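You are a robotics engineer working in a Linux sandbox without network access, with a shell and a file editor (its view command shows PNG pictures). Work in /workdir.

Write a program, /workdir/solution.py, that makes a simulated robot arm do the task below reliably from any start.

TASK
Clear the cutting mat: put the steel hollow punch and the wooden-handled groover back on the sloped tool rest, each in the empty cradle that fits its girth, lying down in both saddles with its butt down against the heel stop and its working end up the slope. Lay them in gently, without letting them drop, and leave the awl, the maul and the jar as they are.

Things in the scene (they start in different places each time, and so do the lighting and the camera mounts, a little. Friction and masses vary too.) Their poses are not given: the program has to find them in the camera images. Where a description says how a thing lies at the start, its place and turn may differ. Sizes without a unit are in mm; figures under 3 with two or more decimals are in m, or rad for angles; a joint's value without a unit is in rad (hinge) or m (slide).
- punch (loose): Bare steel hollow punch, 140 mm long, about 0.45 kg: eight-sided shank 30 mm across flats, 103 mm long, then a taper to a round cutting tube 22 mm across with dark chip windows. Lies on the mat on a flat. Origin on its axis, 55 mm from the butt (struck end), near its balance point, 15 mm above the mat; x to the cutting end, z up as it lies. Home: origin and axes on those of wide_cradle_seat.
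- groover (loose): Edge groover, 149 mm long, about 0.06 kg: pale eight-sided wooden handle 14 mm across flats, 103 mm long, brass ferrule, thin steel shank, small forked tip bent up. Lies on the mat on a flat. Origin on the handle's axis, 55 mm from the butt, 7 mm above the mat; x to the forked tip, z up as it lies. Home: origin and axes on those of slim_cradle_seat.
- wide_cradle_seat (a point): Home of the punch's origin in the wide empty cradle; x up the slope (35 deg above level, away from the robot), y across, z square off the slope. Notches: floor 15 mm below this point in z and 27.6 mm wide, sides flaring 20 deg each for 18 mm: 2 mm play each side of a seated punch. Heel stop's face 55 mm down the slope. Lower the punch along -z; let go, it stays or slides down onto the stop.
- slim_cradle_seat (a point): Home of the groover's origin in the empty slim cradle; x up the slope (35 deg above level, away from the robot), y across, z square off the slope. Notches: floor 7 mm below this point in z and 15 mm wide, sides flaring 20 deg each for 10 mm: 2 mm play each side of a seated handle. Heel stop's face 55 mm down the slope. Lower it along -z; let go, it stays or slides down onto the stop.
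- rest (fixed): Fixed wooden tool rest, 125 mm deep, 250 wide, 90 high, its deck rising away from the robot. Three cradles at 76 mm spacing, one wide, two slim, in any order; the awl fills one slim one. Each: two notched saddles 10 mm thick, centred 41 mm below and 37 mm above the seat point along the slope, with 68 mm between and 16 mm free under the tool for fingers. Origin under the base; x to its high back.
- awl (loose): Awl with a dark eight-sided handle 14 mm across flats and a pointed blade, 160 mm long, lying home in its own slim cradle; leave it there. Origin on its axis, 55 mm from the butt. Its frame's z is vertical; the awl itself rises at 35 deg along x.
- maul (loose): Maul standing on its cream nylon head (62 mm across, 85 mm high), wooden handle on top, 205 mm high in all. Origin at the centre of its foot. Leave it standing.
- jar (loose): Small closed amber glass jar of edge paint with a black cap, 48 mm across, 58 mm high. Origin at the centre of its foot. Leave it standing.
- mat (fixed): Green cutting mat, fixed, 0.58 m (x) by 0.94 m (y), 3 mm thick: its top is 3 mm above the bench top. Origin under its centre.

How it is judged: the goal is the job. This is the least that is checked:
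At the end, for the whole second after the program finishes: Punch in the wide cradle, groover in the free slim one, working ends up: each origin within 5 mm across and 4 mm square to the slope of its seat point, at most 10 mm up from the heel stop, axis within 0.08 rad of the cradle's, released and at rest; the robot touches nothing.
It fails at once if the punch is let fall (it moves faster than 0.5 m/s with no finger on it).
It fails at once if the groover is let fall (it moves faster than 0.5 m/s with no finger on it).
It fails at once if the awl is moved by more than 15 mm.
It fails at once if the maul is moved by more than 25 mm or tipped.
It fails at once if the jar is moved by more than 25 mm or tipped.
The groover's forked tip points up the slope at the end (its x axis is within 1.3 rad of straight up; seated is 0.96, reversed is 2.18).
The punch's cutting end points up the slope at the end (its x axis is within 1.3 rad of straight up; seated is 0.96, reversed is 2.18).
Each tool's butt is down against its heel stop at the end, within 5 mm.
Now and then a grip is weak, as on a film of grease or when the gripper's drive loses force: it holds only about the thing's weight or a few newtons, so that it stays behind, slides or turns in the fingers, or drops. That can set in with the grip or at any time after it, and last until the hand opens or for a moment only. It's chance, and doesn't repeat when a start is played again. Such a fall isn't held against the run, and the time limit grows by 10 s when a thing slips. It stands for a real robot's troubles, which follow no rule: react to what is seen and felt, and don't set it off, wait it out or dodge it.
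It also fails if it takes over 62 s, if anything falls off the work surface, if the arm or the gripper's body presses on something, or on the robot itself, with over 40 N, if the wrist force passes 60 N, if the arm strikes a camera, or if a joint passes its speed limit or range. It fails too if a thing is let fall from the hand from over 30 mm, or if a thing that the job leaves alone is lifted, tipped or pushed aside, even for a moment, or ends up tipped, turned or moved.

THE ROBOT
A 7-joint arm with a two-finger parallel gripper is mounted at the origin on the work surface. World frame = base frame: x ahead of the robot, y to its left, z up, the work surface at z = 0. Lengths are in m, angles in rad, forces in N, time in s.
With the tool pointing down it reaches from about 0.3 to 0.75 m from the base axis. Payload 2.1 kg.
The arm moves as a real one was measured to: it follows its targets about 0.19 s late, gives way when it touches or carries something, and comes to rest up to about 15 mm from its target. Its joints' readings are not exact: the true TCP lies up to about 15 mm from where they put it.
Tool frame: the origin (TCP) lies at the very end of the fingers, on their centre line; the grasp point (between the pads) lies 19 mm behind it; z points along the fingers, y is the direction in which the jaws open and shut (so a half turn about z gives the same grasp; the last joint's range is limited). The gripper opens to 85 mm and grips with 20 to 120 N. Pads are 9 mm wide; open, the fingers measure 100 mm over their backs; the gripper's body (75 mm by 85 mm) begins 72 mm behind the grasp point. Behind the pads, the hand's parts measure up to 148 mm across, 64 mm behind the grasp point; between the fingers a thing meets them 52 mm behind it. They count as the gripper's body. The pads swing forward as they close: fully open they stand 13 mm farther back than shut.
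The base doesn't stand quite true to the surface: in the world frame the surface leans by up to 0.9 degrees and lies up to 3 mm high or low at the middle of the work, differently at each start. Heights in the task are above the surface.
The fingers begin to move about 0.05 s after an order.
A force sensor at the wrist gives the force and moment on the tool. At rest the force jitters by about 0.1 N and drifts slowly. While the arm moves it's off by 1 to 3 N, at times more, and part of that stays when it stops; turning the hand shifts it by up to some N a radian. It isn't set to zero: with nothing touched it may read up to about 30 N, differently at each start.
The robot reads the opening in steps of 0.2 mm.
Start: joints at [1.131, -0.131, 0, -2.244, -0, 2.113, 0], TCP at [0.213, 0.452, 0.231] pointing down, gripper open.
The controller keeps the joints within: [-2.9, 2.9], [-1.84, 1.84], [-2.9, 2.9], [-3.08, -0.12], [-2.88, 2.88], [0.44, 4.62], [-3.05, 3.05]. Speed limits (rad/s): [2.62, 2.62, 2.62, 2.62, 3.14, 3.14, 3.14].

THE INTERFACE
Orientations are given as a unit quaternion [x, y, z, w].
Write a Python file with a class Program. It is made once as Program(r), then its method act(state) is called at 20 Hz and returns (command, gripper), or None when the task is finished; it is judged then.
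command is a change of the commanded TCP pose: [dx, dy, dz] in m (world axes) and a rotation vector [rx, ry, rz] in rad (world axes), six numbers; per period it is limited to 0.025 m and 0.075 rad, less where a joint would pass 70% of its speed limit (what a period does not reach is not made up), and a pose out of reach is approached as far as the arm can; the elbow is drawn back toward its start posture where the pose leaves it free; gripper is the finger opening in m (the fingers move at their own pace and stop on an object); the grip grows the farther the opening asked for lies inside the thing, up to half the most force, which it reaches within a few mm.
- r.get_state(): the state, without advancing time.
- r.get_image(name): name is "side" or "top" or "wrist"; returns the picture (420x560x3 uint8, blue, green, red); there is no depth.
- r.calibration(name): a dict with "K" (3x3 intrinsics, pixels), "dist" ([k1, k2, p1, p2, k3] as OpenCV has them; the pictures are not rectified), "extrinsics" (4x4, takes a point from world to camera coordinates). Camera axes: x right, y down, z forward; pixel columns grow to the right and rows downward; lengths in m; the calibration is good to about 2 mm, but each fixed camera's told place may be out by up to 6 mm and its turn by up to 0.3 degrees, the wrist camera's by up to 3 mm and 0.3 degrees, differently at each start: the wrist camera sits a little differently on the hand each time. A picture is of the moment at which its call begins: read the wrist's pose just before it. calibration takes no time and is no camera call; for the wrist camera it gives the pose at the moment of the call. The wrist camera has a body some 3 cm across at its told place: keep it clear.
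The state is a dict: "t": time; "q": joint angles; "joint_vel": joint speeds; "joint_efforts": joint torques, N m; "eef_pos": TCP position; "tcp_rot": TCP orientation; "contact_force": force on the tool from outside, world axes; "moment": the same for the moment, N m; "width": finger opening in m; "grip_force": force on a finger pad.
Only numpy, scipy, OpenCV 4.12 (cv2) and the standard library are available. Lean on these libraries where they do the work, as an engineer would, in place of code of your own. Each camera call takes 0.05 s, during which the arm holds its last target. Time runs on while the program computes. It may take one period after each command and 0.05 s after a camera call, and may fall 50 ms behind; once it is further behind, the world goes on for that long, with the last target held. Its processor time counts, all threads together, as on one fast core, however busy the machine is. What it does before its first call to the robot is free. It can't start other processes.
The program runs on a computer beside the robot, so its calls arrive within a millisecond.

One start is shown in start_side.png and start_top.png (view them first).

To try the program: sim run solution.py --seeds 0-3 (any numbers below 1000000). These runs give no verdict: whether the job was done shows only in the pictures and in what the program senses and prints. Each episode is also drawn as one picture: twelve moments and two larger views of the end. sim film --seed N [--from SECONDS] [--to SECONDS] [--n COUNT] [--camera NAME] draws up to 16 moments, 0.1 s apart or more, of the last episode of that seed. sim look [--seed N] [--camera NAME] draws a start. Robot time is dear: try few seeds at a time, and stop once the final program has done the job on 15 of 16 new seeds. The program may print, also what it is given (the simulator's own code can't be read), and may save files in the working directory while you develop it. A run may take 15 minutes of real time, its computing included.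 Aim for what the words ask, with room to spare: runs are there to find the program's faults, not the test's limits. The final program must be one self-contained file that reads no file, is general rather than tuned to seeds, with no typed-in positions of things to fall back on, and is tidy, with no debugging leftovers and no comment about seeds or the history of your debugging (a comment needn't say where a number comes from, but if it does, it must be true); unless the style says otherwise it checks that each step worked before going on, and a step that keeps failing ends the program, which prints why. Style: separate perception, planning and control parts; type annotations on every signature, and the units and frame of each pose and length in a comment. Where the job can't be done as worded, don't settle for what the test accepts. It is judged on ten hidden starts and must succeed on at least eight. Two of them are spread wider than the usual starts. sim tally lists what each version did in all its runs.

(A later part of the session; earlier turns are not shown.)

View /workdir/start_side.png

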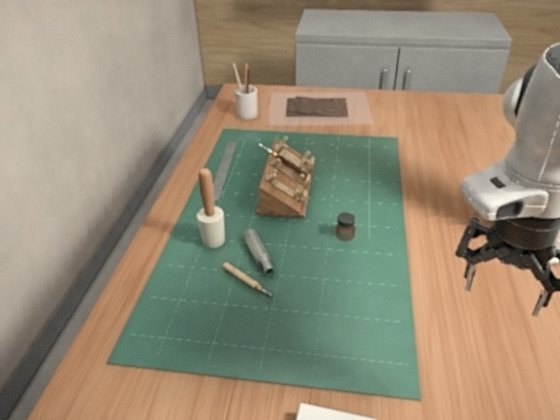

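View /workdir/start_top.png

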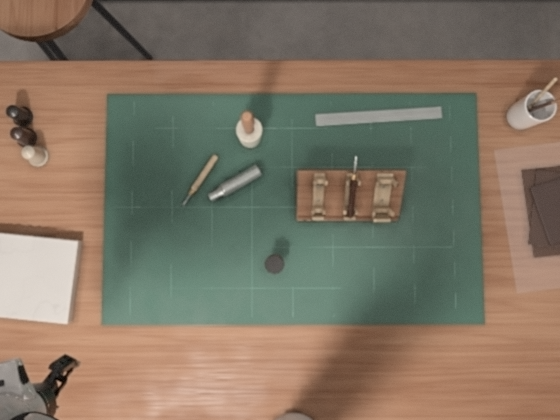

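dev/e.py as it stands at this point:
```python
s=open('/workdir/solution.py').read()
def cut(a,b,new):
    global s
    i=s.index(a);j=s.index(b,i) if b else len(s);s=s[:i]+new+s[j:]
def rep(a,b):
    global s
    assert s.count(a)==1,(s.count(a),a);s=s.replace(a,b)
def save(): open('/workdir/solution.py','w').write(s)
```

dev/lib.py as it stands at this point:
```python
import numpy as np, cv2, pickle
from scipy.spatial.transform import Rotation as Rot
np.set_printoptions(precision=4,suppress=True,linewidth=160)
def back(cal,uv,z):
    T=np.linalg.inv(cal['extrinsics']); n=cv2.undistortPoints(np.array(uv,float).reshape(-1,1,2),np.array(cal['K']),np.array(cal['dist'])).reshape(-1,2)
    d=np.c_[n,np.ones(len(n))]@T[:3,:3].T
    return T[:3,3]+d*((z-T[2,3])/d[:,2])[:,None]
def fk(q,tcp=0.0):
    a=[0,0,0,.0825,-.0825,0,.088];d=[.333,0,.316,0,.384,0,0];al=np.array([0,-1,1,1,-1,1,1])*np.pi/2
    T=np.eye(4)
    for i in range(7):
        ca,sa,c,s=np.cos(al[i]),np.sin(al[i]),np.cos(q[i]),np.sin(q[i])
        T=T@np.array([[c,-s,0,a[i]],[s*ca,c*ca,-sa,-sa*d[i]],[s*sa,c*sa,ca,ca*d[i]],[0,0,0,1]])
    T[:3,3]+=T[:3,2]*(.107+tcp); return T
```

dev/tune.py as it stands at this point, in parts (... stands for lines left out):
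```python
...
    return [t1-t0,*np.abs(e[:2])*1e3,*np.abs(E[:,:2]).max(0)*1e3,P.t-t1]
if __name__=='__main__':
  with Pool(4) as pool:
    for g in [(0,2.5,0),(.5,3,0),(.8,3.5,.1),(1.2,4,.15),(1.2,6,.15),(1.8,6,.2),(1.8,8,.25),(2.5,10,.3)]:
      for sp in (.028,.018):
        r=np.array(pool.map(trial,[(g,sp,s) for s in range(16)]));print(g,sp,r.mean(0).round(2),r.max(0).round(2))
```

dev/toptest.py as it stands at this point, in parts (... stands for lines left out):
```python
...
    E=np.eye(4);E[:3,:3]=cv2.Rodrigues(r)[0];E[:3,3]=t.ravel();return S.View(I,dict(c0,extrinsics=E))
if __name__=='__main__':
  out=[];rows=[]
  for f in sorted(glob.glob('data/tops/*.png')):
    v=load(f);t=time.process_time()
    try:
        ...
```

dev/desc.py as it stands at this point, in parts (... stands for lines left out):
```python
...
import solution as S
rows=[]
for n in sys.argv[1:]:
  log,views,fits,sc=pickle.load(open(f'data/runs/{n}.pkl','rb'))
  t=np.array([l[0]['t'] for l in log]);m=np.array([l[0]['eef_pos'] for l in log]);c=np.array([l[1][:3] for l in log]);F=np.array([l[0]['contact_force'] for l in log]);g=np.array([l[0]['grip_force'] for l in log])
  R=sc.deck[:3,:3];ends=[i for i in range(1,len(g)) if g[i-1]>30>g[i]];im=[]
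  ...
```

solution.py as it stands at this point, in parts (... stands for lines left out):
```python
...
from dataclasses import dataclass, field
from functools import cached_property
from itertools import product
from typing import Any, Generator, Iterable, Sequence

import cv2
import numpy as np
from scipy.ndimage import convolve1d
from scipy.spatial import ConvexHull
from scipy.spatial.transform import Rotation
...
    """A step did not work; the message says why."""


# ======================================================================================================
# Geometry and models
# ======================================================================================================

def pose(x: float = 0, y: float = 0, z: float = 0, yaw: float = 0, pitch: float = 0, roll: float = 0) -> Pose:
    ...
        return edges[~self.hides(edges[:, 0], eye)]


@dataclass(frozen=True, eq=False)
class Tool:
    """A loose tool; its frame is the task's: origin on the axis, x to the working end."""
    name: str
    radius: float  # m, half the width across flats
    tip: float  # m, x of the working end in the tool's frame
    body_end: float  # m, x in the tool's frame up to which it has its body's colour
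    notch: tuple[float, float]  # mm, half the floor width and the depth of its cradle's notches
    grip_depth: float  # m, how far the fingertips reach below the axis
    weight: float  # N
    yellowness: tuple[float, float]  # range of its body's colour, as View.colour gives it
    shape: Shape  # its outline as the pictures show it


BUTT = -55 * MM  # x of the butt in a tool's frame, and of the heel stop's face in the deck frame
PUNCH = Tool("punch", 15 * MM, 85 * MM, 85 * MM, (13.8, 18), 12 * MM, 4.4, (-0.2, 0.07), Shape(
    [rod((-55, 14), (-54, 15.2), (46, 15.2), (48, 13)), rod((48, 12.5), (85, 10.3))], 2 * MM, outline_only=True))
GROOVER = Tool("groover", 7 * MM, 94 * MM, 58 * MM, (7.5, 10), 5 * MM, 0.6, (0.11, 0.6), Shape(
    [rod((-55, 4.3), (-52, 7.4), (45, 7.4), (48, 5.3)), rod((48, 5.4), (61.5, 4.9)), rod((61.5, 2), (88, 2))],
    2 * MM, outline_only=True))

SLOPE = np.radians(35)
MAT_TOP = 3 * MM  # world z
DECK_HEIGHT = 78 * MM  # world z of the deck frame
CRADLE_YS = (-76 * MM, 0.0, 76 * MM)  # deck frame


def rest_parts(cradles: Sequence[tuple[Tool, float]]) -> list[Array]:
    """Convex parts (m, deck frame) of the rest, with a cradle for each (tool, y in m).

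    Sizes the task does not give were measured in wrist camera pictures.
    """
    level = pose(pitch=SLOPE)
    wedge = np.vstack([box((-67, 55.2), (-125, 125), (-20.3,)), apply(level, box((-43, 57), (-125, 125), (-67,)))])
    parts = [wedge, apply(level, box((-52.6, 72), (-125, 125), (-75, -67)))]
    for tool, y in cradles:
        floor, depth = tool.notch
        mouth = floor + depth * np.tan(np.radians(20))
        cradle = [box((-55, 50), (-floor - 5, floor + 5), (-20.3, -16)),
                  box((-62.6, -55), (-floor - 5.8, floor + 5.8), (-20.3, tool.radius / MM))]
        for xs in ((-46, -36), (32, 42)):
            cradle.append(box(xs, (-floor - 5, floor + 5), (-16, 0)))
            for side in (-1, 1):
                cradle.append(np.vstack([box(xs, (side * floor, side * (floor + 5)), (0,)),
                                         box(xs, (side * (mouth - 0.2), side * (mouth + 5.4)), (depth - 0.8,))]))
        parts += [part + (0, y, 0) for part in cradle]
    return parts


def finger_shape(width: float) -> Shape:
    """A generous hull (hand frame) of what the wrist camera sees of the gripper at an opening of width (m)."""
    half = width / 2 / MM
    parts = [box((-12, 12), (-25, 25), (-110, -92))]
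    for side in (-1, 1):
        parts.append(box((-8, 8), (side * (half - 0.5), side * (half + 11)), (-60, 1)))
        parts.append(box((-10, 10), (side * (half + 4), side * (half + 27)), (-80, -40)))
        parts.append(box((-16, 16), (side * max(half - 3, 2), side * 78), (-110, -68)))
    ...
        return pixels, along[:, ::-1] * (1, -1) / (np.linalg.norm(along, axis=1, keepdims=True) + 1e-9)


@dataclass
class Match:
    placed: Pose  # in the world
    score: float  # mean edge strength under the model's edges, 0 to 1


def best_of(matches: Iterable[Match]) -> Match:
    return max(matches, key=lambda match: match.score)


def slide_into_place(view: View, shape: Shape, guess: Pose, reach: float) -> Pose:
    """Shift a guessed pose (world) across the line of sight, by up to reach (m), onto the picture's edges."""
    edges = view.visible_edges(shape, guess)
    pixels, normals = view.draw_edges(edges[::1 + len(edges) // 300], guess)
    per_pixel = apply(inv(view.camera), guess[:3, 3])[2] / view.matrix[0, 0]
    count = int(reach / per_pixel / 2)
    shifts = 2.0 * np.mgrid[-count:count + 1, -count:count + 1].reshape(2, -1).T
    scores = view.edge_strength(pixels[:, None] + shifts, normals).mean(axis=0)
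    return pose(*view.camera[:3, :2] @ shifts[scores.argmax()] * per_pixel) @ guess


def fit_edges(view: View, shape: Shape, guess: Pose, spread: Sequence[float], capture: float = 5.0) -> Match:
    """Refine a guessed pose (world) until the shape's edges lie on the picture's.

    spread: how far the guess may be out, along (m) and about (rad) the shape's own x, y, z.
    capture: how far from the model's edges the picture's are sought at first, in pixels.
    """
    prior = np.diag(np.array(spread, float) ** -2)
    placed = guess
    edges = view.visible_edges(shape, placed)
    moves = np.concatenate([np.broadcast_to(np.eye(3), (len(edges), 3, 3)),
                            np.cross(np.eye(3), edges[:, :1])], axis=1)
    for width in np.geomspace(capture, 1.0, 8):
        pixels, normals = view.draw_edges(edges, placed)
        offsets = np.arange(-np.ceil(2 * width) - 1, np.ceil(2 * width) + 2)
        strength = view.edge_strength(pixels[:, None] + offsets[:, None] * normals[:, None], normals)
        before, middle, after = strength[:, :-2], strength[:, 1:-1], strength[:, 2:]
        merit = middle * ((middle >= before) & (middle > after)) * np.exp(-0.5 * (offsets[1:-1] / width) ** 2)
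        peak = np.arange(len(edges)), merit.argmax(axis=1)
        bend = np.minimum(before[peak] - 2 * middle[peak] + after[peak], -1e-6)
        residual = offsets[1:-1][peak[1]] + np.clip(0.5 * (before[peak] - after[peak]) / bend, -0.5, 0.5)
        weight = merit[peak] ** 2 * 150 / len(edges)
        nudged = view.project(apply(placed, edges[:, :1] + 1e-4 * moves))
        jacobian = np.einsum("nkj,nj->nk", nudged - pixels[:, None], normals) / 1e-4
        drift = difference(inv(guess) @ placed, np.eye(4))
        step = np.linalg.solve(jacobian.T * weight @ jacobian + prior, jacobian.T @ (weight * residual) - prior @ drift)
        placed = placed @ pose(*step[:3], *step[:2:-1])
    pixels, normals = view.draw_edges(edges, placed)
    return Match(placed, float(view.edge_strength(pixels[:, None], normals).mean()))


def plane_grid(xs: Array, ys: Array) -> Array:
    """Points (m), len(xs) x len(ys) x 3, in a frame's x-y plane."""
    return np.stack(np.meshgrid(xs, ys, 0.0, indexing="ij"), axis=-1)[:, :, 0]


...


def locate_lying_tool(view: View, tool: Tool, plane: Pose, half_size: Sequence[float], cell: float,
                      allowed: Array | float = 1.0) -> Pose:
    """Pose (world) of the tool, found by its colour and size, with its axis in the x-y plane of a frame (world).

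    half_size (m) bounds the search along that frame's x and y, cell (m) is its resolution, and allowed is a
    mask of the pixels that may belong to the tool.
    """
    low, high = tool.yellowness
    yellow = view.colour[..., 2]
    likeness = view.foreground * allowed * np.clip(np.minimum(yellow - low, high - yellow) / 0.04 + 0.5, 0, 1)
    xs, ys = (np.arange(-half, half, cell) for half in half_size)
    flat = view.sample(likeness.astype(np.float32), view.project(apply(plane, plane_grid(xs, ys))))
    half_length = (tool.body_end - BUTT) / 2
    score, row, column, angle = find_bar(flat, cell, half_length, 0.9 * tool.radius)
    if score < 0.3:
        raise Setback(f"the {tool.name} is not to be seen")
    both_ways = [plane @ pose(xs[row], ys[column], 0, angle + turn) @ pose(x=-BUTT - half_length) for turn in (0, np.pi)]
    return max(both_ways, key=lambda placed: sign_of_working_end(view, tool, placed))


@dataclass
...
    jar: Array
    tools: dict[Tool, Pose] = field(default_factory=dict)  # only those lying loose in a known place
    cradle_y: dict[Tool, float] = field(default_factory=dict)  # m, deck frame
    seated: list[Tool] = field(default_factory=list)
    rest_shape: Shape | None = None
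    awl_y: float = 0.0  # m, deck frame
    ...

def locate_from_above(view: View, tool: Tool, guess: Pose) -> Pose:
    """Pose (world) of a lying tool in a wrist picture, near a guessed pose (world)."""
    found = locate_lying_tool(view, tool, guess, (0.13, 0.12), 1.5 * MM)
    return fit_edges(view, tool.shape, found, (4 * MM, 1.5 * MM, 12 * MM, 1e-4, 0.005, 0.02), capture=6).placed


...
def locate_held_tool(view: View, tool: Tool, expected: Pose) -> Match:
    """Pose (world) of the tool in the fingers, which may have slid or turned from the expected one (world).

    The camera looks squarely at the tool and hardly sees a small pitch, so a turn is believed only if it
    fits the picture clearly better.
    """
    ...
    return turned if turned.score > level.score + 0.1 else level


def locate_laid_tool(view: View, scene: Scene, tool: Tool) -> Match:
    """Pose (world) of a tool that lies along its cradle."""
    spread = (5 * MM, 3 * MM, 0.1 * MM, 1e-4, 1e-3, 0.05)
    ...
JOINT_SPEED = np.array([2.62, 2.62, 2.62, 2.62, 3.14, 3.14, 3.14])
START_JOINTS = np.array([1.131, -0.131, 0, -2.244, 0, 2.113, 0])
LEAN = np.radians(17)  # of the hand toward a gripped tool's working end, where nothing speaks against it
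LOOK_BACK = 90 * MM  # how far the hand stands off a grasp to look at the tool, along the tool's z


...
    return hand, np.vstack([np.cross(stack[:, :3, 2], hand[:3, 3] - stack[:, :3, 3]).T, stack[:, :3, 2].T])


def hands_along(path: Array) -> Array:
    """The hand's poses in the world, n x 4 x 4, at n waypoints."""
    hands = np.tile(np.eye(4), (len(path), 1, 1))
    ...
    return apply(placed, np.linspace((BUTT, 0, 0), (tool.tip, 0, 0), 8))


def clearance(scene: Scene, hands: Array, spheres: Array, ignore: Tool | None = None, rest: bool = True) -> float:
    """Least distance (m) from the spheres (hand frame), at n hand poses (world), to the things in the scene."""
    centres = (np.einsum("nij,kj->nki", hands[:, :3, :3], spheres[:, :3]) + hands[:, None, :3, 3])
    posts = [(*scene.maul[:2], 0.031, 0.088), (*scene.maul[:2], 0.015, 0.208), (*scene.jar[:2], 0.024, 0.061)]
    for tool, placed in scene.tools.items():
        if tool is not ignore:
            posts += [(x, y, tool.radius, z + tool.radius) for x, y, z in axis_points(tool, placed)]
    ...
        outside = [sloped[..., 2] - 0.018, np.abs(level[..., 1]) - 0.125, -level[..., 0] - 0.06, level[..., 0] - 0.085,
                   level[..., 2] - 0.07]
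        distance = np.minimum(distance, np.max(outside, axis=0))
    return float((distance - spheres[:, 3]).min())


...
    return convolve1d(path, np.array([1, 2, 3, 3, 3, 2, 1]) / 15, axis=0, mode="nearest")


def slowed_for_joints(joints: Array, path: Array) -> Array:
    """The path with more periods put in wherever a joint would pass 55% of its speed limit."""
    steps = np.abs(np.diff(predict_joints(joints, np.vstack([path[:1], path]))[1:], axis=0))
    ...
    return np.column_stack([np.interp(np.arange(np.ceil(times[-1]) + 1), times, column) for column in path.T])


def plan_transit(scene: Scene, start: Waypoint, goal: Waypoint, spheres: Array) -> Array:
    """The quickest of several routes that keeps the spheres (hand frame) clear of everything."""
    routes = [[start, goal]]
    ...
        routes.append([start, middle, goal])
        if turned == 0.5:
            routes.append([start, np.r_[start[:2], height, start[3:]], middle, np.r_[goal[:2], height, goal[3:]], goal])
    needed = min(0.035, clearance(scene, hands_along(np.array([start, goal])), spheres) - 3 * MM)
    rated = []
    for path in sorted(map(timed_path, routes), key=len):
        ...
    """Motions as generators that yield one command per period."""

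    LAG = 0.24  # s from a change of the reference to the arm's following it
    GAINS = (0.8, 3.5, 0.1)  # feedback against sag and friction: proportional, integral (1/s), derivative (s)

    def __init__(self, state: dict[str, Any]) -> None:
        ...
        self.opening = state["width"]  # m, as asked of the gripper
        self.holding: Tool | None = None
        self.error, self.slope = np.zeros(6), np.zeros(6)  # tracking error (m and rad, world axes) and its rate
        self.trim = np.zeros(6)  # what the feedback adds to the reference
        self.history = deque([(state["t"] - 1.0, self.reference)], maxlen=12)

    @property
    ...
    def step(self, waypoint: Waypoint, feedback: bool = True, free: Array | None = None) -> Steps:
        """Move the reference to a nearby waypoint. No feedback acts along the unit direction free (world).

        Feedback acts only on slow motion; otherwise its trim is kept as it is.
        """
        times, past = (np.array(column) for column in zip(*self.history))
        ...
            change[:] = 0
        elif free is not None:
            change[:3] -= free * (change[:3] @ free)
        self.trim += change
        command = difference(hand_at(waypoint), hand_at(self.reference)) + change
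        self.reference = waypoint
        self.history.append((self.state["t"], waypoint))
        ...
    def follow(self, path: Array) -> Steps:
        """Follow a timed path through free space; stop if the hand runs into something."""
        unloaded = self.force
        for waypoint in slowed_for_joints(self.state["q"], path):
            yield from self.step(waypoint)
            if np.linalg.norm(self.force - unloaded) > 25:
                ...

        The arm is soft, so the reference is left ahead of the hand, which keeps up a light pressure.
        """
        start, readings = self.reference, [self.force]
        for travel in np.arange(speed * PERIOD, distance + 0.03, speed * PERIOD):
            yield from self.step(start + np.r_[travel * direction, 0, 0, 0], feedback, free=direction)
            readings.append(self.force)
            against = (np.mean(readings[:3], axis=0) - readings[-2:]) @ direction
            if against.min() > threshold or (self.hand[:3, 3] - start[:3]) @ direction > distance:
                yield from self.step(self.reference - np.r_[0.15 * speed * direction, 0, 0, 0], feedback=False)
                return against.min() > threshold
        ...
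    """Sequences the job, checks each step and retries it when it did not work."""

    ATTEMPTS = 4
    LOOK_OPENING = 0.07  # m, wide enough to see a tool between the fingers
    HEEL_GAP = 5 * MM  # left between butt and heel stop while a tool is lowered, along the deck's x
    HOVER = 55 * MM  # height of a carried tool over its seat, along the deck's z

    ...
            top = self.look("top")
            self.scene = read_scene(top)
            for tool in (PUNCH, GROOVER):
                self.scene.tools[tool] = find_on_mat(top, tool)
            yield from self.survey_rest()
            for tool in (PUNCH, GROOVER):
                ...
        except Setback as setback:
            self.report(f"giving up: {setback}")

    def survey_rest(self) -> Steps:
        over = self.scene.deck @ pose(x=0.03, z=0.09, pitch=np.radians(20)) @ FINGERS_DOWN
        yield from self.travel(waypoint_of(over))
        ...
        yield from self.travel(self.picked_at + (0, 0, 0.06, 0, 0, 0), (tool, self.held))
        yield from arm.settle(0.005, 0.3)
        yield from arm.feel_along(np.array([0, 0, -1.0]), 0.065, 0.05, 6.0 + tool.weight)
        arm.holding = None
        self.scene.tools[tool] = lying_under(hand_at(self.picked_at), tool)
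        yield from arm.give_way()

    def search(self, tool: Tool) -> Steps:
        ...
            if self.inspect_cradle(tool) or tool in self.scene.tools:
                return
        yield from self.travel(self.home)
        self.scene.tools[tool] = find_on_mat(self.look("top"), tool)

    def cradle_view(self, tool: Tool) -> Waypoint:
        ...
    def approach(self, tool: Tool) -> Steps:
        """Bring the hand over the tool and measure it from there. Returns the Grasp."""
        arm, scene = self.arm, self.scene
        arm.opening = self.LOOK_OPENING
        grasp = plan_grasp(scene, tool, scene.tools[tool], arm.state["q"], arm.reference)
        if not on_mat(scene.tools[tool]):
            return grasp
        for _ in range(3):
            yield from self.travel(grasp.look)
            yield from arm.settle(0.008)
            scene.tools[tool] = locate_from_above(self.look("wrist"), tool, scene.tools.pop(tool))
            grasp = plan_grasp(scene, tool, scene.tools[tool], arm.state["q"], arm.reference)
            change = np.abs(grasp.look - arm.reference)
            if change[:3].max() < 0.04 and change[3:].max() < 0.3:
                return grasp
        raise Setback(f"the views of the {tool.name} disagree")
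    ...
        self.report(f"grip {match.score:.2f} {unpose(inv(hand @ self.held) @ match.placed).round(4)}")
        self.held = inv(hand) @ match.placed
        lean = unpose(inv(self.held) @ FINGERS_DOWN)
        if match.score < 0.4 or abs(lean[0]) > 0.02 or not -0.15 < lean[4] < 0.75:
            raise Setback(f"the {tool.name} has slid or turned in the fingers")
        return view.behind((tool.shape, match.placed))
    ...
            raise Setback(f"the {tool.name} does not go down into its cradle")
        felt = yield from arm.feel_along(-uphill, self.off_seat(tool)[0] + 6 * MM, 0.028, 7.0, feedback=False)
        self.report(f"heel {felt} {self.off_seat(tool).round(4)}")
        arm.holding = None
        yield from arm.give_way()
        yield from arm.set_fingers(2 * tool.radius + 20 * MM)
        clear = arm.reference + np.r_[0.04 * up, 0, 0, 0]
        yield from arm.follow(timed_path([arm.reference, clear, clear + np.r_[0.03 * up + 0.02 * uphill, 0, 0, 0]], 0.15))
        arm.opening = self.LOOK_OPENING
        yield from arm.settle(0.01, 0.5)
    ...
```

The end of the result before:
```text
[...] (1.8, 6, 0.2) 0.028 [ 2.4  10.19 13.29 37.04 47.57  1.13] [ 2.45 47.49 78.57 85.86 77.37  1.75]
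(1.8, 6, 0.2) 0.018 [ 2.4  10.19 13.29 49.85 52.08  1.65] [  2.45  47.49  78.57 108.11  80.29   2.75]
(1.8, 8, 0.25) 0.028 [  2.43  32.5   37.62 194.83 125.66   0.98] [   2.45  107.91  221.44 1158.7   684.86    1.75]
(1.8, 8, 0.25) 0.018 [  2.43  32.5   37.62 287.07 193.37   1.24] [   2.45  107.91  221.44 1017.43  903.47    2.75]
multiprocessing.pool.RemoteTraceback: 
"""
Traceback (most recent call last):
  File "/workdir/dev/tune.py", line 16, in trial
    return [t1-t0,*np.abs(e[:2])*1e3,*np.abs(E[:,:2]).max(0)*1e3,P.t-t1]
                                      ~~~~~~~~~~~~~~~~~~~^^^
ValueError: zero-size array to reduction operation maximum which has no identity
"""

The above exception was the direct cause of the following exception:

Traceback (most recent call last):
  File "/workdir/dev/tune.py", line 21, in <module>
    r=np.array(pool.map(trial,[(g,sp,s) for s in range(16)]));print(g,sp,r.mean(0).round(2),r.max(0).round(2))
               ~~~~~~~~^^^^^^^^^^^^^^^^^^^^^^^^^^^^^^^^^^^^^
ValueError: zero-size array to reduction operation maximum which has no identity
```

```bash
cd /workdir; python3 - <<'E'
s=open('dev/tune.py').read()
s=s.replace("for g in [(0,2.5,0),(.5,3,0),(.8,3.5,.1),(1.2,4,.15),(1.2,6,.15),(1.8,6,.2),(1.8,8,.25),(2.5,10,.3)]:","for a,b in [(a,b) for a in [(.6,3,.08),(.8,3.5,.1),(1.1,4.5,.14),(1.5,6,.18)] for b in [(0,2,0),(.3,2.5,.03),(.6,3,.06)]]:\n      g=np.repeat([a,b],3,axis=0).T").replace("(.028,.018)","(.025,)").replace("print(g,","print(a,b,")
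open('dev/tune.py','w').write(s)
E
OMP_NUM_THREADS=1 python3 dev/tune.py
```

```text
(0.6, 3, 0.08) (0, 2, 0) 0.025 [2.   0.72 0.5  0.85 0.93 1.19] [2.45 2.12 1.93 3.01 2.42 1.3 ]
(0.6, 3, 0.08) (0.3, 2.5, 0.03) 0.025 [1.94 0.87 0.67 0.88 0.9  1.17] [2.45 2.06 1.9  2.75 2.16 1.25]
(0.6, 3, 0.08) (0.6, 3, 0.06) 0.025 [1.91 0.83 0.77 0.92 0.94 1.18] [2.45 2.   1.86 2.62 1.98 1.25]
(0.8, 3.5, 0.1) (0, 2, 0) 0.025 [2.04 0.9  0.59 1.18 1.11 1.21] [2.45 2.23 1.81 3.32 2.74 1.3 ]
(0.8, 3.5, 0.1) (0.3, 2.5, 0.03) 0.025 [1.97 0.9  0.75 1.12 1.08 1.2 ] [2.45 2.06 2.08 2.94 2.79 1.3 ]
(0.8, 3.5, 0.1) (0.6, 3, 0.06) 0.025 [1.95 0.97 0.65 1.15 1.12 1.19] [2.45 1.9  1.7  2.76 2.2  1.3 ]
(1.1, 4.5, 0.14) (0, 2, 0) 0.025 [2.2  0.95 2.34 2.87 4.09 1.23] [ 2.45  3.32 10.14  8.45 21.08  1.35]
(1.1, 4.5, 0.14) (0.3, 2.5, 0.03) 0.025 [2.13 0.93 1.99 2.66 3.83 1.23] [ 2.45  3.73 11.29  7.89 19.84  1.35]
(1.1, 4.5, 0.14) (0.6, 3, 0.06) 0.025 [2.16 0.99 2.13 2.6  3.88 1.22] [ 2.45  3.27 11.69  6.81 16.5   1.35]
(1.5, 6, 0.18) (0, 2, 0) 0.025 [  2.4   15.7   29.24 105.72 100.25   0.82] [   2.45   57.98   59.89 1099.11  790.87    1.6 ]
(1.5, 6, 0.18) (0.3, 2.5, 0.03) 0.025 [ 2.38 12.27 25.05 82.04 67.46  0.86] [  2.45  43.78  64.17 901.67 429.83   1.3 ]
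(1.5, 6, 0.18) (0.6, 3, 0.06) 0.025 [ 2.38  9.91 21.28 26.45 40.84  0.85] [ 2.45 36.7  62.87 81.92 74.16  1.3 ]
```

```bash
cd /workdir; cat > dev/ed.py <<'E'
from e import *
rep("GAINS = (0.8, 3.5, 0.1)","GAINS = (0.55, 3.0, 0.07)")
rep('''        self.trim = np.zeros(6)  # what the feedback adds to the reference
''','');rep("        self.trim += change\n","")
rep("Feedback acts only on slow motion; otherwise its trim is kept as it is.","Feedback acts only on slow motion; what it has added to the command so far stays.")
rep('''        start, readings = self.reference, [self.force]''','''        start, origin, readings = self.reference, self.hand[:3, 3], [self.force]''')
rep("(self.hand[:3, 3] - start[:3]) @ direction > distance","(self.hand[:3, 3] - origin) @ direction > distance")
rep("HEEL_GAP = 5 * MM","HEEL_GAP = 7 * MM")
rep('''        arm.holding = None
        yield from arm.give_way()
        yield from arm.set_fingers(2''','''        arm.holding = None
        yield from arm.give_way((0, 0, -tool.weight / arm.STIFFNESS) - 6 * MM * uphill)
        yield from arm.set_fingers(2''')
rep("    GAINS =","    STIFFNESS = 600.0  # N/m, roughly, of the arm at the hand\n    GAINS =")
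# ends of the bar
rep('''    both_ways = [plane @ pose(xs[row], ys[column], 0, angle + turn) @ pose(x=-BUTT - half_length) for turn in (0, np.pi)]
    return max(both_ways, key=lambda placed: sign_of_working_end(view, tool, placed))
''','''    centre = plane @ pose(xs[row], ys[column], 0, angle)
    along = np.arange(-half_length - 25 * MM, half_length + 25 * MM, 0.5 * MM)
    strip = view.project(apply(centre, plane_grid(along, np.linspace(-0.4, 0.4, 5) * tool.radius)))
    profile = view.sample(likeness, strip).mean(axis=1)
    inside = np.cumsum(profile - 0.6 * np.percentile(profile, 70))
    middle = len(along) // 2
    first, last = along[inside[:middle].argmin()], along[middle + inside[middle:].argmax()]
    centre = centre @ pose(x=(first + last) / 2)
    if range_by_size:
        eye, near_side = view.camera[:3, 3], tool.radius * 0.7
        distance = (eye - centre[:3, 3]) @ centre[:3, 2]
        scale = np.clip(2 * half_length / (last - first) + near_side / distance, 0.92, 1.08)
        centre[:3, 3] = eye + (centre[:3, 3] - eye) * scale
    both_ways = [centre @ pose(yaw=turn) @ pose(x=-BUTT - half_length) for turn in (0, np.pi)]
    return max(both_ways, key=lambda placed: sign_of_working_end(view, tool, placed))
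''')
rep('''                      allowed: Array | float = 1.0) -> Pose:''','''                      allowed: Array | float = 1.0, range_by_size: bool = False) -> Pose:''')
rep('''    mask of the pixels that may belong to the tool.
''','''    mask of the pixels that may belong to the tool. With range_by_size, its apparent length corrects its height.
''')
rep('''    likeness = view.foreground * allowed * np.clip(np.minimum(yellow - low, high - yellow) / 0.04 + 0.5, 0, 1)
''','''    in_range = np.clip(np.minimum(yellow - low, high - yellow) / 0.04 + 0.5, 0, 1)
    likeness = (view.foreground * in_range * allowed).astype(np.float32)
''')
rep("view.sample(likeness.astype(np.float32), ","view.sample(likeness, ")
rep("(0.13, 0.12), 1.5 * MM)","(0.13, 0.12), 1.5 * MM, range_by_size=True)")
rep("(4 * MM, 1.5 * MM, 12 * MM, 1e-4, 0.005, 0.02), capture=6)","(2 * MM, 1.5 * MM, 0.5 * MM, 1e-4, 1e-3, 0.02), capture=5)")
rep("94 * MM, 58 * MM","94 * MM, 61 * MM")
cut('''    The camera looks squarely at the tool and hardly''','def locate_laid_tool','''    Pale wood over pale wood shows faint edges, and the camera, looking squarely at the tool, hardly sees a
    small pitch. So a slide, and even more a turn, is believed only if it fits the picture clearly better.
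    """
    best = fit_edges(view, tool.shape, expected, (0.02 * MM,) * 3 + (2e-4,) * 3, capture=1)
    slid = best_of(fit_edges(view, tool.shape, expected @ pose(x=x * MM), (8 * MM, 3 * MM, 0.1 * MM, 1e-4, 1e-3, 0.06))
                   for x in (0, -6, 6))
    if slid.score > best.score + 0.07:
        best = slid
    if best.score > 0.65:
        return best
    turned = best_of(fit_edges(view, tool.shape, slid.placed @ pose(x=x * MM, pitch=pitch),
                               (8 * MM, 2 * MM, 2 * MM, 1e-4, 0.15, 0.03), capture=8)
                     for x, pitch in [(-16, 0), (16, 0), (0, 0.25), (0, -0.25), (0, 0.55), (0, -0.55)])
    return turned if turned.score > slid.score + 0.12 else best


''')
rep("match.score < 0.4 or","match.score < 0.3 or")
# clearance per pose
rep('''rest: bool = True) -> float:
    """Least distance (m) from the spheres (hand frame), at n hand poses (world), to the things in the scene."""
    centres = (np.einsum("nij,kj->nki", hands[:, :3, :3], spheres[:, :3]) + hands[:, None, :3, 3])
    posts = [(*scene.maul[:2], 0.031, 0.088), (*scene.maul[:2], 0.015, 0.208), (*scene.jar[:2], 0.024, 0.061)]
''','''rest: bool = True) -> Array:
    """Least distance (m) from the spheres (hand frame) to the things in the scene, at each waypoint of a path."""
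    hands = hands_along(path)
    centres = np.einsum("nij,kj->nki", hands[:, :3, :3], spheres[:, :3]) + hands[:, None, :3, 3]
    maul, jar = (scene.maul + scene.top_error)[:2], (scene.jar + scene.top_error)[:2]
    posts = [(*maul, 0.031, 0.09), (*maul, 0.014, 0.21), (*jar, 0.024, 0.063)]
''')
rep("def clearance(scene: Scene, hands: Array,","def clearance(scene: Scene, path: Array,")
rep("    return float((distance - spheres[:, 3]).min())","    return (distance - spheres[:, 3]).min(axis=1)")
rep('''    seated: list''','''    top_error: Array = field(default_factory=lambda: np.zeros(3))  # to be added to maul and jar, as the top camera saw them
    rough: set[Tool] = field(default_factory=set)  # the tools that only the top camera has placed
    seated: list''')
cut('def slowed_for_joints','def plan_transit','''def stretched(path: Array, factors: Array) -> Array:
    """A timed path that takes longer, near each of its waypoints, by that waypoint's factor."""
    factors = convolve1d(maximum_filter1d(factors, 3), np.ones(3) / 3, mode="nearest")
    times = np.r_[0, np.cumsum(factors[1:])]
    return np.column_stack([np.interp(np.arange(np.ceil(times[-1] - 1e-6) + 1), times, column) for column in path.T])


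def slowed_for_joints(path: Array, joints: Array) -> Array:
    """A timed path slowed wherever a joint, starting at the given angles, would pass 55% of its speed limit."""
    steps = np.abs(np.diff(predict_joints(joints, np.vstack([path[:1], path])), axis=0))
    return stretched(path, np.clip((steps / (0.55 * JOINT_SPEED * PERIOD)).max(axis=1), 1, 5))


def slowed_for_room(path: Array, room: Array) -> Array:
    """A timed path slowed where its clearance (m) is small, since the arm tracks better when slow."""
    return stretched(path, np.interp(room, (0.008, 0.025), (2.7, 1)))


''')
rep("import convolve1d","import convolve1d, maximum_filter1d")
rep('slowed_for_joints(self.state["q"], path)','slowed_for_joints(path, self.state["q"])')
cut('    needed = min(0.035','@dataclass\nclass Grasp','''    at_start, at_goal = clearance(scene, np.array([start, goal]), spheres)
    rated = []
    for path in sorted(map(timed_path, routes), key=len):
        room = clearance(scene, path, spheres)
        from_start, from_goal = (np.linalg.norm((path - end) * (1, 1, 1, 0.1, 0.1, 0.1), axis=1) for end in (start, goal))
        wanted = np.minimum(np.minimum(at_start + 0.15 * from_start, at_goal + 0.15 * from_goal) - 3 * MM, 0.035)
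        rated.append(((room - wanted).min(), slowed_for_room(path, room)))
        if rated[-1][0] >= 0:
            break
    spare, path = max(rated, key=lambda entry: entry[0])
    if spare < -0.01:
        raise Setback("there is no clear route")
    return path


''')
cut('@dataclass\nclass Grasp','# ======================================================================================================\n# Control','''@dataclass
class Grasp:
    at: Waypoint  # where the fingers close
    look: Waypoint  # where the hand looks at the tool from, and lifts it to
    opening: float  # m, of the fingers on the way down
    room: float  # m, least clearance on the way down


def reachable_turns(square: Pose, joints: Array, start: Waypoint) -> Iterator[tuple[Waypoint, float]]:
    """The ways, each with a cost, to turn the hand to a pose (world) from the arm's present state.

    Where the last joint's range does not reach round, the hand stops a little short, with the jaws askew.
    """
    bearing = np.arctan2(square[1, 3], square[0, 3])
    for yaw in {waypoint_of(square, bearing + way_round)[3] for way_round in (-0.35, 0.35)}:
        for skew in (0, 0.04, 0.08, 0.13):
            at = waypoint_of(square, yaw) - (0, 0, 0, skew * np.sign(yaw - bearing), 0, 0)
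            margin, dexterity = posture_at(joints, start, at)
            if margin > 0.04:
                yield at, 8 * skew + 15 * max(0.07 - dexterity, 0) + max(0.2 - margin, 0) + 0.3 * abs(at[3] - start[3])
            if margin > 0.04 or dexterity == 0:
                break


def plan_grasp(scene: Scene, tool: Tool, joints: Array, start: Waypoint) -> Grasp:
    """A grasp across the tool, near its balance point, given the arm's present state.

    The hand leans toward the working end by about half the slope: then it is tilted only moderately both on
    the mat and on the rest, away from the wrist's singularity, and its camera looks squarely at the tool.
    Near other things it leans more or less, grips off centre and opens less, to keep clear of them.
    """
    placed = scene.tools[tool]
    options = []
    for lean in LEAN + np.radians((0, -6, 7, -12, 14, -19, 20)):
        square = placed @ pose(z=-tool.grip_depth, pitch=lean) @ FINGERS_DOWN
        laid = waypoint_of(scene.seat(tool) @ inv(placed) @ square)
        lean_cost = abs(lean - LEAN) + 15 * max(0.07 - posture_at(START_JOINTS, START_WAYPOINT, laid)[1], 0)
        for (centred, turn_cost), offset, play in product(reachable_turns(square, joints, start), (0, -1, 1), (12, 8)):
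            at = shifted(centred, offset * tool.grip_range * placed[:3, 0])
            opening = 2 * (tool.radius + play * MM)
            # The look pose stands forward, so that the whole tool is in sight, and aside if that gives more room.
            looks = np.array([shifted(at, placed[:3, :3] @ (0.1 * lean, y, LOOK_BACK)) for y in (0, -0.025, 0.025)])
            look_room = np.minimum(clearance(scene, looks, hand_spheres(LOOK_OPENING), tool, on_mat(placed)), 0.035)
            look, over = looks[look_room.argmax()], shifted(at, 0.04 * placed[:3, 2])
            way_down = np.vstack([np.linspace(look, over, 3), np.linspace(over, at, 3)])
            room = min(look_room.max(), clearance(scene, way_down, hand_spheres(opening), tool, on_mat(placed)).min())
            cost = lean_cost + turn_cost + 0.15 * abs(offset) + 0.03 * (12 - play) + 40 * max(0.025 - room, 0)
            if room > 0:
                options.append((cost, Grasp(at, look, opening, room)))
    if not options:
        raise Setback(f"the hand cannot get at the {tool.name}")
    return min(options, key=lambda option: option[0])[1]


''')
rep("Iterable, Sequence","Iterable, Iterator, Sequence")
rep('''def box(''','''def shifted(waypoint: Waypoint, shift: Sequence[float]) -> Waypoint:
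    """A waypoint moved by a shift (m, world)."""
    return waypoint + np.r_[shift, 0, 0, 0]


def box(''')
rep('''def hands_along''','''START_WAYPOINT = waypoint_of(kinematics(START_JOINTS)[0])


def hands_along''')
rep("LOOK_BACK = 90","LOOK_OPENING = 0.07  # m, wide enough to see a tool between the fingers\nLOOK_BACK = 90")
rep("    LOOK_OPENING = 0.07  # m, wide enough to see a tool between the fingers\n    HEEL","    HEEL")
import e,re
e.s=e.s.replace("self.LOOK_OPENING","LOOK_OPENING").replace("plan_grasp(scene, tool, scene.tools[tool], ","plan_grasp(scene, tool, ")
e.s=re.sub(r"([\w.]+) \+ np\.r_\[([^\n]*?), 0, 0, 0\]",lambda m:m.group(0) if m.group(2)=='shift' else f"shifted({m.group(1)}, {m.group(2)})",e.s)
rep("    weight: float","    grip_range: float  # m, how far from its origin it may be gripped, along its axis\n    weight: float")
rep("12 * MM, 4.4,","12 * MM, 8 * MM, 4.4,");rep("5 * MM, 0.6,","5 * MM, 15 * MM, 0.6,")
rep('''            scene.tools[tool] = locate_from_above(self.look("wrist"), tool, scene.tools.pop(tool))
''','''            guess = scene.tools.pop(tool)
            scene.tools[tool] = locate_from_above(self.look("wrist"), tool, guess)
            error = (scene.tools[tool] - guess)[:3, 3]
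            if tool in scene.rough and np.linalg.norm(error[:2]) < 0.025:
                scene.top_error = error
            scene.rough.discard(tool)
''')
rep("                self.scene.tools[tool] = find_on_mat(top, tool)","                self.find_roughly(top, tool)")
rep('''        self.scene.tools[tool] = find_on_mat(self.look("top"), tool)''','''        self.find_roughly(self.look("top"), tool)''')
rep('''    def survey_rest(''','''    def find_roughly(self, top: View, tool: Tool) -> None:
        self.scene.tools[tool] = find_on_mat(top, tool)
        self.scene.rough.add(tool)

    def survey_rest(''')
rep('''shifted(ready, 0.035 * up), ready], 0.15))''','''over, ready], speed))''')
rep('''        yield from arm.follow(timed_path([arm.reference, over, ready]''','''        over = shifted(grasp.at, 0.04 * up)
        speed = np.interp(grasp.room, (0.008, 0.025), (0.06, 0.16))
        yield from arm.follow(timed_path([arm.reference, over, ready]''')
rep("            yield from arm.move(shifted(arm.reference, 0.06 * up), 0.2)","            yield from arm.follow(timed_path([arm.reference, over, (over + 2 * grasp.look) / 3], speed))")
rep("change[:3].max() < 0.04","change[:3].max() < 0.045")
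rep("abs(lean[0]) > 0.02","abs(lean[0]) > 0.022")
save()
E
python3 dev/ed.py; grep -n "np.r_\[.*0, 0, 0" solution.py
cat > dev/plantest.py <<'E'
import sys;sys.path[:0]=['dev','.']
from toptest import *
for f in sorted(glob.glob('data/tops/*.png')):
    v=load(f);sc=S.read_scene(v);sc.tools={k:S.find_on_mat(v,k) for k in (S.PUNCH,S.GROOVER)};sc.cradle_y={S.PUNCH:.076,S.GROOVER:-.076}
    w=S.waypoint_of(sc.deck@S.pose(x=.03,z=.09,pitch=.35)@S.FINGERS_DOWN);q=S.predict_joints(S.START_JOINTS,S.timed_path([S.START_WAYPOINT,w]))[-1];o=f[-7:-4]
    for k in (S.PUNCH,S.GROOVER):
        t=time.process_time()
        try:
            g=S.plan_grasp(sc,k,q,w);t=time.process_time()-t;T=sc.tools.pop(k);held=S.inv(S.hand_at(g.at))@T
            p=S.slowed_for_joints(S.plan_transit(sc,w,g.look,S.hand_spheres(.07)),q);Q=S.predict_joints(q,p);r1=S.clearance(sc,p,S.hand_spheres(.07)).min()
            w=S.waypoint_of(sc.seat(k)@S.pose(.007,0,.055)@S.inv(held));sp=S.hand_spheres(2*k.radius,(k,held))
            p2=S.slowed_for_joints(S.plan_transit(sc,g.look,w,sp),Q[-1]);q=S.predict_joints(Q[-1],p2)[-1]
            u=S.unpose(S.inv(held)@S.FINGERS_DOWN)
            o+=f' | cpu {t:.2f} lean {np.degrees(u[4]):3.0f} x {u[0]*1e3:3.0f} skew {u[3]:5.2f} room {g.room*1e3:2.0f} q7 {abs(Q[:,6]).max():.2f} T {len(p)*.05:.1f} {len(p2)*.05:.1f} r {r1*1e3:3.0f} {S.clearance(sc,p2,sp).min()*1e3:3.0f} z {p2[:,2].max():.2f}'
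        except S.Setback as e: o+=' | '+str(e)
    print(o)
E
cat > dev/percep.py <<'E'
import sys,os;sys.path[:0]=['dev','.']
from lib import *;import solution as S
def hand(st):
    H=S.pose(*st['eef_pos']);H[:3,:3]=Rot.from_quat(st['tcp_rot']).as_matrix();return H
for n in sys.argv[1:]:
    log,views,fits,sc=pickle.load(open(f'data/runs/{n}.pkl','rb'));top=S.View(*views[0][2:]);sc.cradle_y={(S.PUNCH if k.name=='punch' else S.GROOVER):y for k,y in sc.cradle_y.items()};sc.seated=[]
    def V(i): v=S.View(*views[i][2:]);v.screens=[(S.finger_shape(views[i][1]['width']),hand(views[i][1]))];return v
    sc.deck=max([f[3] for f in fits if f[0]==1 and len(f[1].part_starts)>2],key=lambda m:m.score).placed
    print(n,'empty',[round(S.locate_laid_tool(V(1),sc,k).score,2) for k in (S.PUNCH,S.GROOVER)])
    for i,(c,st,_,_) in enumerate(views):
        if c=='wrist' and i>1 and st['width']>.06 and not any(f[0]==i and not f[1].outline_only for f in fits):
            k=S.PUNCH if i<4 else S.GROOVER;g=S.find_on_mat(top,k);T=S.locate_from_above(V(i),k,g)
            z=next((l[0]['eef_pos'][2] for l in log if l[0]['t']>st['t'] and l[0]['grip_force']>.5),np.nan)
            print('  ',k.name,S.unpose(S.inv(g)@T)[:4],'touch-vision %.4f'%(z+.0015+k.radius-T[2,3]))
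E
python3 dev/percep.py 1 2 3 4 5; python3 dev/plantest.py
```

```text
85:    return waypoint + np.r_[shift, 0, 0, 0]
881:                yield from self.step(self.reference - np.r_[0.15 * speed * direction, 0, 0, 0], feedback=False)
1 empty [0.32, 0.34]
   punch [ 0.0165 -0.0073  0.0065  0.018 ] touch-vision 0.0008
   groover [-0.0035 -0.0101  0.01    0.0184] touch-vision -0.0012
2 empty [0.17, 0.21]
   punch [ 0.0255 -0.0063  0.0092 -3.1236] touch-vision nan
3 empty [0.23, 0.21]
   punch [0.0029 0.0124 0.0029 0.0164] touch-vision 0.0037
   groover [-0.0104  0.0042  0.008  -0.0017] touch-vision 0.0019
4 empty [0.21, 0.31]
   punch [ 0.0086 -0.0269  0.0017  0.0103] touch-vision 0.0027
   groover [-0.0129  0.0076  0.009  -0.0051] touch-vision -0.0006
5 empty [0.31, 0.32]
   punch [ 0.0065 -0.0146 -0.0009  0.0075] touch-vision 0.0042
   groover [0.0006 0.0041 0.0072 0.0594] touch-vision 0.0004
100 | cpu 0.04 lean  17 x  -0 skew  0.00 room 35 q7 1.00 T 1.9 1.9 r  44  36 z 0.13 | cpu 0.03 lean  17 x   0 skew  0.00 room 35 q7 0.03 T 1.9 2.4 r  40  36 z 0.13
101 | cpu 0.05 lean  17 x   0 skew  0.00 room 35 q7 2.12 T 2.3 2.5 r  38  37 z 0.13 | cpu 0.04 lean  17 x   0 skew -0.00 room 35 q7 1.02 T 1.8 1.8 r  40  37 z 0.13
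102 | cpu 0.04 lean  17 x   0 skew -0.00 room 35 q7 0.90 T 1.5 1.2 r  72  37 z 0.13 | cpu 0.04 lean  17 x   0 skew  0.00 room 35 q7 0.79 T 1.2 1.9 r  35  37 z 0.16
103 | cpu 0.05 lean  17 x   0 skew -0.00 room 35 q7 2.04 T 2.4 2.4 r  37  37 z 0.13 | cpu 0.04 lean  17 x   0 skew  0.00 room 35 q7 1.61 T 2.1 2.4 r  40  36 z 0.13
104 | cpu 0.04 lean  17 x   0 skew  0.00 room 35 q7 0.58 T 1.6 1.6 r  72  37 z 0.13 | cpu 0.04 lean  17 x   0 skew -0.00 room 35 q7 0.03 T 0.9 1.2 r  40  37 z 0.16
105 | cpu 0.04 lean  17 x   0 skew -0.00 room 35 q7 1.44 T 2.1 2.1 r  46  37 z 0.13 | cpu 0.04 lean  17 x   0 skew  0.00 room 35 q7 1.62 T 1.9 2.1 r  38  37 z 0.13
106 | cpu 0.04 lean  17 x   0 skew  0.00 room 35 q7 0.61 T 1.2 1.2 r  45  37 z 0.13 | cpu 0.04 lean  17 x   0 skew -0.00 room 35 q7 0.63 T 1.4 1.7 r  38  37 z 0.13
107 | cpu 0.05 lean  17 x   0 skew  0.00 room 35 q7 0.67 T 1.7 1.7 r  40  37 z 0.16 | cpu 0.04 lean  11 x   0 skew -0.00 room 33 q7 0.60 T 1.1 1.5 r  40  37 z 0.16
108 | cpu 0.04 lean  17 x  -0 skew -0.00 room 35 q7 0.34 T 1.8 1.6 r  50  37 z 0.16 | cpu 0.05 lean  17 x   0 skew -0.00 room 35 q7 1.48 T 2.6 2.6 r  40  37 z 0.13
109 | cpu 0.04 lean  17 x   0 skew  0.00 room 35 q7 0.20 T 1.1 1.0 r  47  37 z 0.16 | cpu 0.05 lean  17 x  -0 skew  0.00 room 35 q7 1.91 T 2.6 2.6 r  40  37 z 0.13
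110 | the hand cannot get at the punch | cpu 0.04 lean  17 x   0 skew -0.00 room 35 q7 0.52 T 1.8 2.1 r  49  37 z 0.13
111 | cpu 0.05 lean  17 x  -0 skew -0.00 room 35 q7 1.24 T 1.9 1.9 r  44  37 z 0.16 | cpu 0.04 lean  17 x   0 skew -0.00 room 35 q7 1.15 T 1.9 1.9 r  40  37 z 0.13
112 | cpu 0.04 lean  17 x   0 skew  0.00 room 21 q7 1.86 T 1.8 1.9 r  35  37 z 0.13 | cpu 0.04 lean  17 x   0 skew -0.00 room 35 q7 0.68 T 1.7 2.0 r  36  37 z 0.13
113 | cpu 0.05 lean  17 x   0 skew  0.00 room 35 q7 0.50 T 1.9 1.8 r  50  37 z 0.13 | cpu 0.04 lean  17 x   0 skew -0.00 room 35 q7 1.04 T 1.7 2.6 r  40  37 z 0.21
114 | cpu 0.11 lean  17 x   0 skew  0.00 room 35 q7 2.59 T 2.8 2.9 r  39  37 z 0.13 | cpu 0.04 lean  17 x  -0 skew  0.00 room 35 q7 0.66 T 1.5 2.0 r  36  37 z 0.13
115 | cpu 0.04 lean  17 x   0 skew  0.00 room 35 q7 0.72 T 1.6 1.4 r  45  37 z 0.13 | cpu 0.04 lean  17 x   0 skew  0.00 room 35 q7 0.63 T 1.6 2.0 r  40  37 z 0.13
116 | cpu 0.04 lean  24 x  -0 skew -0.00 room 35 q7 0.64 T 1.2 1.1 r  47  37 z 0.13 | cpu 0.04 lean  17 x   0 skew -0.00 room 35 q7 1.17 T 1.8 1.8 r  39  37 z 0.16
117 | cpu 0.05 lean  17 x   0 skew -0.00 room 35 q7 0.79 T 2.0 1.9 r  72  37 z 0.13 | cpu 0.04 lean  17 x   0 skew  0.00 room 35 q7 1.28 T 1.8 1.9 r  40  36 z 0.13
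118 | cpu 0.04 lean  11 x  -0 skew  0.00 room 28 q7 0.66 T 1.2 1.3 r  40  37 z 0.16 | cpu 0.04 lean  17 x  -0 skew  0.00 room 35 q7 0.11 T 1.4 1.7 r  40  37 z 0.13
119 | cpu 0.04 lean  17 x   0 skew -0.00 room 35 q7 0.19 T 1.6 1.4 r  72  37 z 0.13 | cpu 0.04 lean  17 x   0 skew  0.00 room 35 q7 0.22 T 1.0 1.2 r  40  37 z 0.13
120 | cpu 0.05 lean  17 x   0 skew -0.00 room 35 q7 1.59 T 2.2 2.2 r  57  37 z 0.13 | cpu 0.08 lean  17 x   0 skew  0.00 room 35 q7 2.55 T 2.9 2.9 r  40  37 z 0.13
121 | cpu 0.05 lean  17 x   0 skew  0.00 room 35 q7 2.22 T 2.6 2.6 r  35  37 z 0.13 | cpu 0.05 lean  17 x   0 skew  0.00 room 35 q7 1.95 T 2.4 2.6 r  40  37 z 0.13
122 | cpu 0.04 lean  17 x   0 skew  0.00 room 35 q7 1.57 T 1.8 1.8 r  72  37 z 0.13 | cpu 0.04 lean  17 x  -0 skew -0.00 room 35 q7 1.38 T 2.2 2.2 r  36  36 z 0.13
123 | cpu 0.05 lean  17 x   0 skew  0.00 room 35 q7 1.44 T 1.9 2.0 r  46  36 z 0.21 | cpu 0.04 lean  17 x   0 skew -0.00 room 35 q7 0.25 T 1.4 1.7 r  40  37 z 0.13
124 | cpu 0.04 lean  17 x   0 skew  0.00 room 32 q7 0.64 T 1.2 1.2 r  39  35 z 0.13 | cpu 0.04 lean  17 x   0 skew  0.00 room 35 q7 0.54 T 1.2 1.7 r  40  37 z 0.13
125 | cpu 0.04 lean  17 x   0 skew -0.00 room 35 q7 0.56 T 1.3 1.4 r  44  37 z 0.13 | cpu 0.04 lean  17 x   0 skew -0.00 room 35 q7 0.76 T 1.8 2.0 r  40  36 z 0.13
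126 | cpu 0.11 lean  24 x   0 skew  0.00 room 35 q7 2.02 T 2.4 2.4 r  48  36 z 0.13 | cpu 0.04 lean  17 x   0 skew -0.00 room 25 q7 0.56 T 1.8 2.0 r  39  37 z 0.21
127 | cpu 0.05 lean  24 x   0 skew -0.00 room 35 q7 1.63 T 2.4 2.3 r  55  37 z 0.13 | cpu 0.04 lean  11 x   0 skew -0.00 room 32 q7 0.57 T 1.3 2.2 r  39  37 z 0.22
128 | cpu 0.04 lean  17 x   0 skew  0.00 room 35 q7 0.41 T 1.4 1.3 r  51  37 z 0.16 | cpu 0.04 lean  11 x   0 skew  0.00 room 34 q7 0.84 T 1.4 1.5 r  36  37 z 0.16
129 | cpu 0.04 lean  17 x  -0 skew -0.00 room 22 q7 1.37 T 1.9 2.0 r  41  37 z 0.16 | cpu 0.05 lean  17 x   0 skew  0.00 room 35 q7 1.88 T 2.4 2.6 r  40  37 z 0.13
130 | cpu 0.04 lean  17 x  -0 skew -0.00 room 35 q7 1.05 T 1.9 1.9 r  60  37 z 0.13 | cpu 0.04 lean  17 x   0 skew -0.00 room 35 q7 0.38 T 1.5 1.8 r  40  36 z 0.13
131 | cpu 0.04 lean  17 x   0 skew -0.00 room 35 q7 1.16 T 1.7 1.5 r  70  37 z 0.13 | cpu 0.04 lean  17 x   0 skew -0.00 room 35 q7 0.44 T 1.4 1.4 r  40  37 z 0.13
132 | cpu 0.05 lean  24 x  -0 skew  0.00 room 35 q7 1.48 T 2.4 2.4 r  42  37 z 0.13 | cpu 0.04 lean  17 x   0 skew  0.00 room  9 q7 0.39 T 1.5 2.1 r  25  32 z 0.30
133 | cpu 0.09 lean  17 x   0 skew  0.00 room 35 q7 3.16 T 2.9 2.9 r  49  36 z 0.13 | cpu 0.04 lean  17 x  -0 skew  0.00 room 35 q7 1.64 T 2.0 2.1 r  40  37 z 0.13
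134 | cpu 0.04 lean  17 x   0 skew  0.00 room 35 q7 0.74 T 1.5 1.4 r  61  37 z 0.13 | cpu 0.04 lean  17 x   0 skew -0.00 room 35 q7 1.29 T 1.8 2.0 r  36  37 z 0.16
135 | cpu 0.11 lean  17 x   0 skew  0.00 room 35 q7 2.48 T 2.9 3.0 r  49  37 z 0.13 | cpu 0.05 lean  17 x   0 skew -0.00 room 35 q7 2.09 T 2.5 2.5 r  40  37 z 0.13
136 | cpu 0.05 lean  17 x   0 skew -0.00 room 17 q7 1.31 T 1.6 1.7 r  41  37 z 0.21 | cpu 0.11 lean  17 x  -0 skew  0.00 room 35 q7 2.38 T 2.4 2.7 r  40  37 z 0.13
137 | cpu 0.05 lean  17 x  -0 skew -0.00 room 35 q7 1.02 T 1.9 1.9 r  51  37 z 0.13 | cpu 0.04 lean  17 x   0 skew -0.00 room 29 q7 0.69 T 1.5 2.4 r  34  26 z 0.30
138 | cpu 0.05 lean  17 x  -0 skew -0.00 room 35 q7 0.73 T 1.5 1.5 r  45  37 z 0.13 | the hand cannot get at the groover
139 | cpu 0.10 lean  17 x   0 skew  0.00 room 35 q7 3.72 T 2.8 2.9 r  69  37 z 0.13 | cpu 0.04 lean  17 x   0 skew  0.00 room 35 q7 1.55 T 1.6 2.0 r  36  37 z 0.16
140 | cpu 0.05 lean  17 x  -0 skew -0.00 room 35 q7 2.13 T 2.9 2.9 r  51  37 z 0.13 | cpu 0.05 lean  17 x   0 skew -0.00 room 35 q7 2.40 T 2.7 2.7 r  40  37 z 0.29
141 | cpu 0.04 lean  17 x   0 skew -0.00 room 35 q7 0.61 T 1.3 1.2 r  69  37 z 0.13 | cpu 0.10 lean  17 x   0 skew  0.00 room 35 q7 2.48 T 2.5 2.8 r  39  37 z 0.13
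142 | cpu 0.04 lean  17 x  -0 skew  0.00 room 35 q7 0.75 T 2.8 2.9 r  46  37 z 0.16 | cpu 0.04 lean  11 x   0 skew  0.00 room 25 q7 1.39 T 2.1 2.4 r  40  37 z 0.28
143 | cpu 0.05 lean  17 x   0 skew -0.00 room 35 q7 0.85 T 1.7 1.7 r  40  37 z 0.13 | cpu 0.04 lean  17 x  -0 skew -0.00 room 25 q7 1.72 T 2.1 2.6 r  40  37 z 0.22
144 | cpu 0.05 lean  17 x  -0 skew -0.00 room 35 q7 1.34 T 2.1 2.1 r  39  36 z 0.13 | cpu 0.04 lean  17 x  -0 skew  0.00 room 35 q7 0.49 T 1.5 1.9 r  40  37 z 0.13
145 | cpu 0.05 lean  17 x  -0 skew -0.00 room 35 q7 0.29 T 1.8 1.6 r  65  35 z 0.13 | cpu 0.09 lean  17 x   0 skew -0.00 room 35 q7 2.69 T 2.7 3.2 r  34  37 z 0.22
146 | cpu 0.04 lean  17 x   0 skew -0.00 room 35 q7 0.98 T 1.5 1.5 r  49  37 z 0.13 | cpu 0.04 lean  17 x   0 skew -0.00 room 35 q7 0.29 T 1.2 1.7 r  35  37 z 0.13
147 | cpu 0.05 lean  11 x   0 skew -0.00 room 25 q7 0.69 T 1.4 1.9 r  43  37 z 0.13 | cpu 0.04 lean  17 x   0 skew -0.00 room 35 q7 0.56 T 1.2 1.7 r  36  37 z 0.13
148 | cpu 0.04 lean  17 x  -0 skew  0.00 room 35 q7 0.87 T 1.4 1.4 r  36  37 z 0.13 | cpu 0.04 lean  17 x  -0 skew  0.00 room 35 q7 1.29 T 2.0 2.0 r  40  37 z 0.13
149 | cpu 0.05 lean  17 x   0 skew  0.00 room 35 q7 2.09 T 2.2 2.2 r  42  37 z 0.13 | cpu 0.04 lean  31 x   0 skew  0.00 room 22 q7 0.84 T 1.5 1.5 r  29  36 z 0.21
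150 | cpu 0.05 lean  24 x   0 skew -0.00 room 35 q7 1.13 T 2.0 1.9 r  37  37 z 0.13 | cpu 0.12 lean  17 x   0 skew -0.00 room 35 q7 2.54 T 2.2 2.5 r  36  37 z 0.13
151 | cpu 0.05 lean  17 x   0 skew  0.00 room 35 q7 2.20 T 2.5 2.6 r  59  37 z 0.13 | cpu 0.04 lean  17 x   0 skew -0.00 room 35 q7 1.11 T 1.6 2.0 r  39  37 z 0.13
152 | cpu 0.12 lean  17 x   0 skew  0.00 room 35 q7 2.75 T 2.6 2.6 r  38  37 z 0.13 | cpu 0.11 lean  31 x  15 skew  0.00 room 26 q7 1.86 T 2.7 2.6 r  40  37 z 0.14
153 | cpu 0.06 lean  17 x   0 skew  0.00 room 35 q7 2.01 T 2.6 2.6 r  40  37 z 0.13 | cpu 0.05 lean  17 x   0 skew -0.00 room 35 q7 1.98 T 2.5 2.5 r  39  36 z 0.13
154 | cpu 0.05 lean  17 x   0 skew  0.00 room 35 q7 0.29 T 1.8 1.6 r  72  37 z 0.13 | cpu 0.05 lean  17 x   0 skew -0.00 room 35 q7 1.50 T 2.1 2.1 r  40  37 z 0.21
155 | cpu 0.05 lean  17 x   0 skew  0.00 room 28 q7 0.81 T 1.7 1.8 r  40  36 z 0.13 | cpu 0.04 lean  17 x  -0 skew -0.00 room 35 q7 1.35 T 1.7 2.1 r  40  37 z 0.13
156 | cpu 0.04 lean  17 x   0 skew -0.00 room 35 q7 0.87 T 1.3 1.2 r  59  37 z 0.13 | cpu 0.04 lean  17 x   0 skew  0.00 room 35 q7 0.94 T 1.8 1.9 r  40  37 z 0.13
157 | cpu 0.05 lean  17 x   0 skew -0.00 room 35 q7 1.70 T 2.6 2.6 r  39  35 z 0.13 | cpu 0.04 lean  17 x   0 skew  0.00 room 35 q7 1.72 T 1.9 2.0 r  39  37 z 0.13
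158 | cpu 0.06 lean  17 x   0 skew  0.00 room 35 q7 1.97 T 2.7 2.7 r  62  37 z 0.13 | cpu 0.04 lean  17 x  -0 skew -0.00 room 35 q7 0.82 T 1.4 1.8 r  35  37 z 0.16
159 | cpu 0.05 lean  17 x   0 skew -0.00 room 35 q7 1.10 T 1.6 1.5 r  45  37 z 0.13 | cpu 0.04 lean  17 x -15 skew -0.00 room 25 q7 0.18 T 0.9 1.4 r  40  37 z 0.16
```

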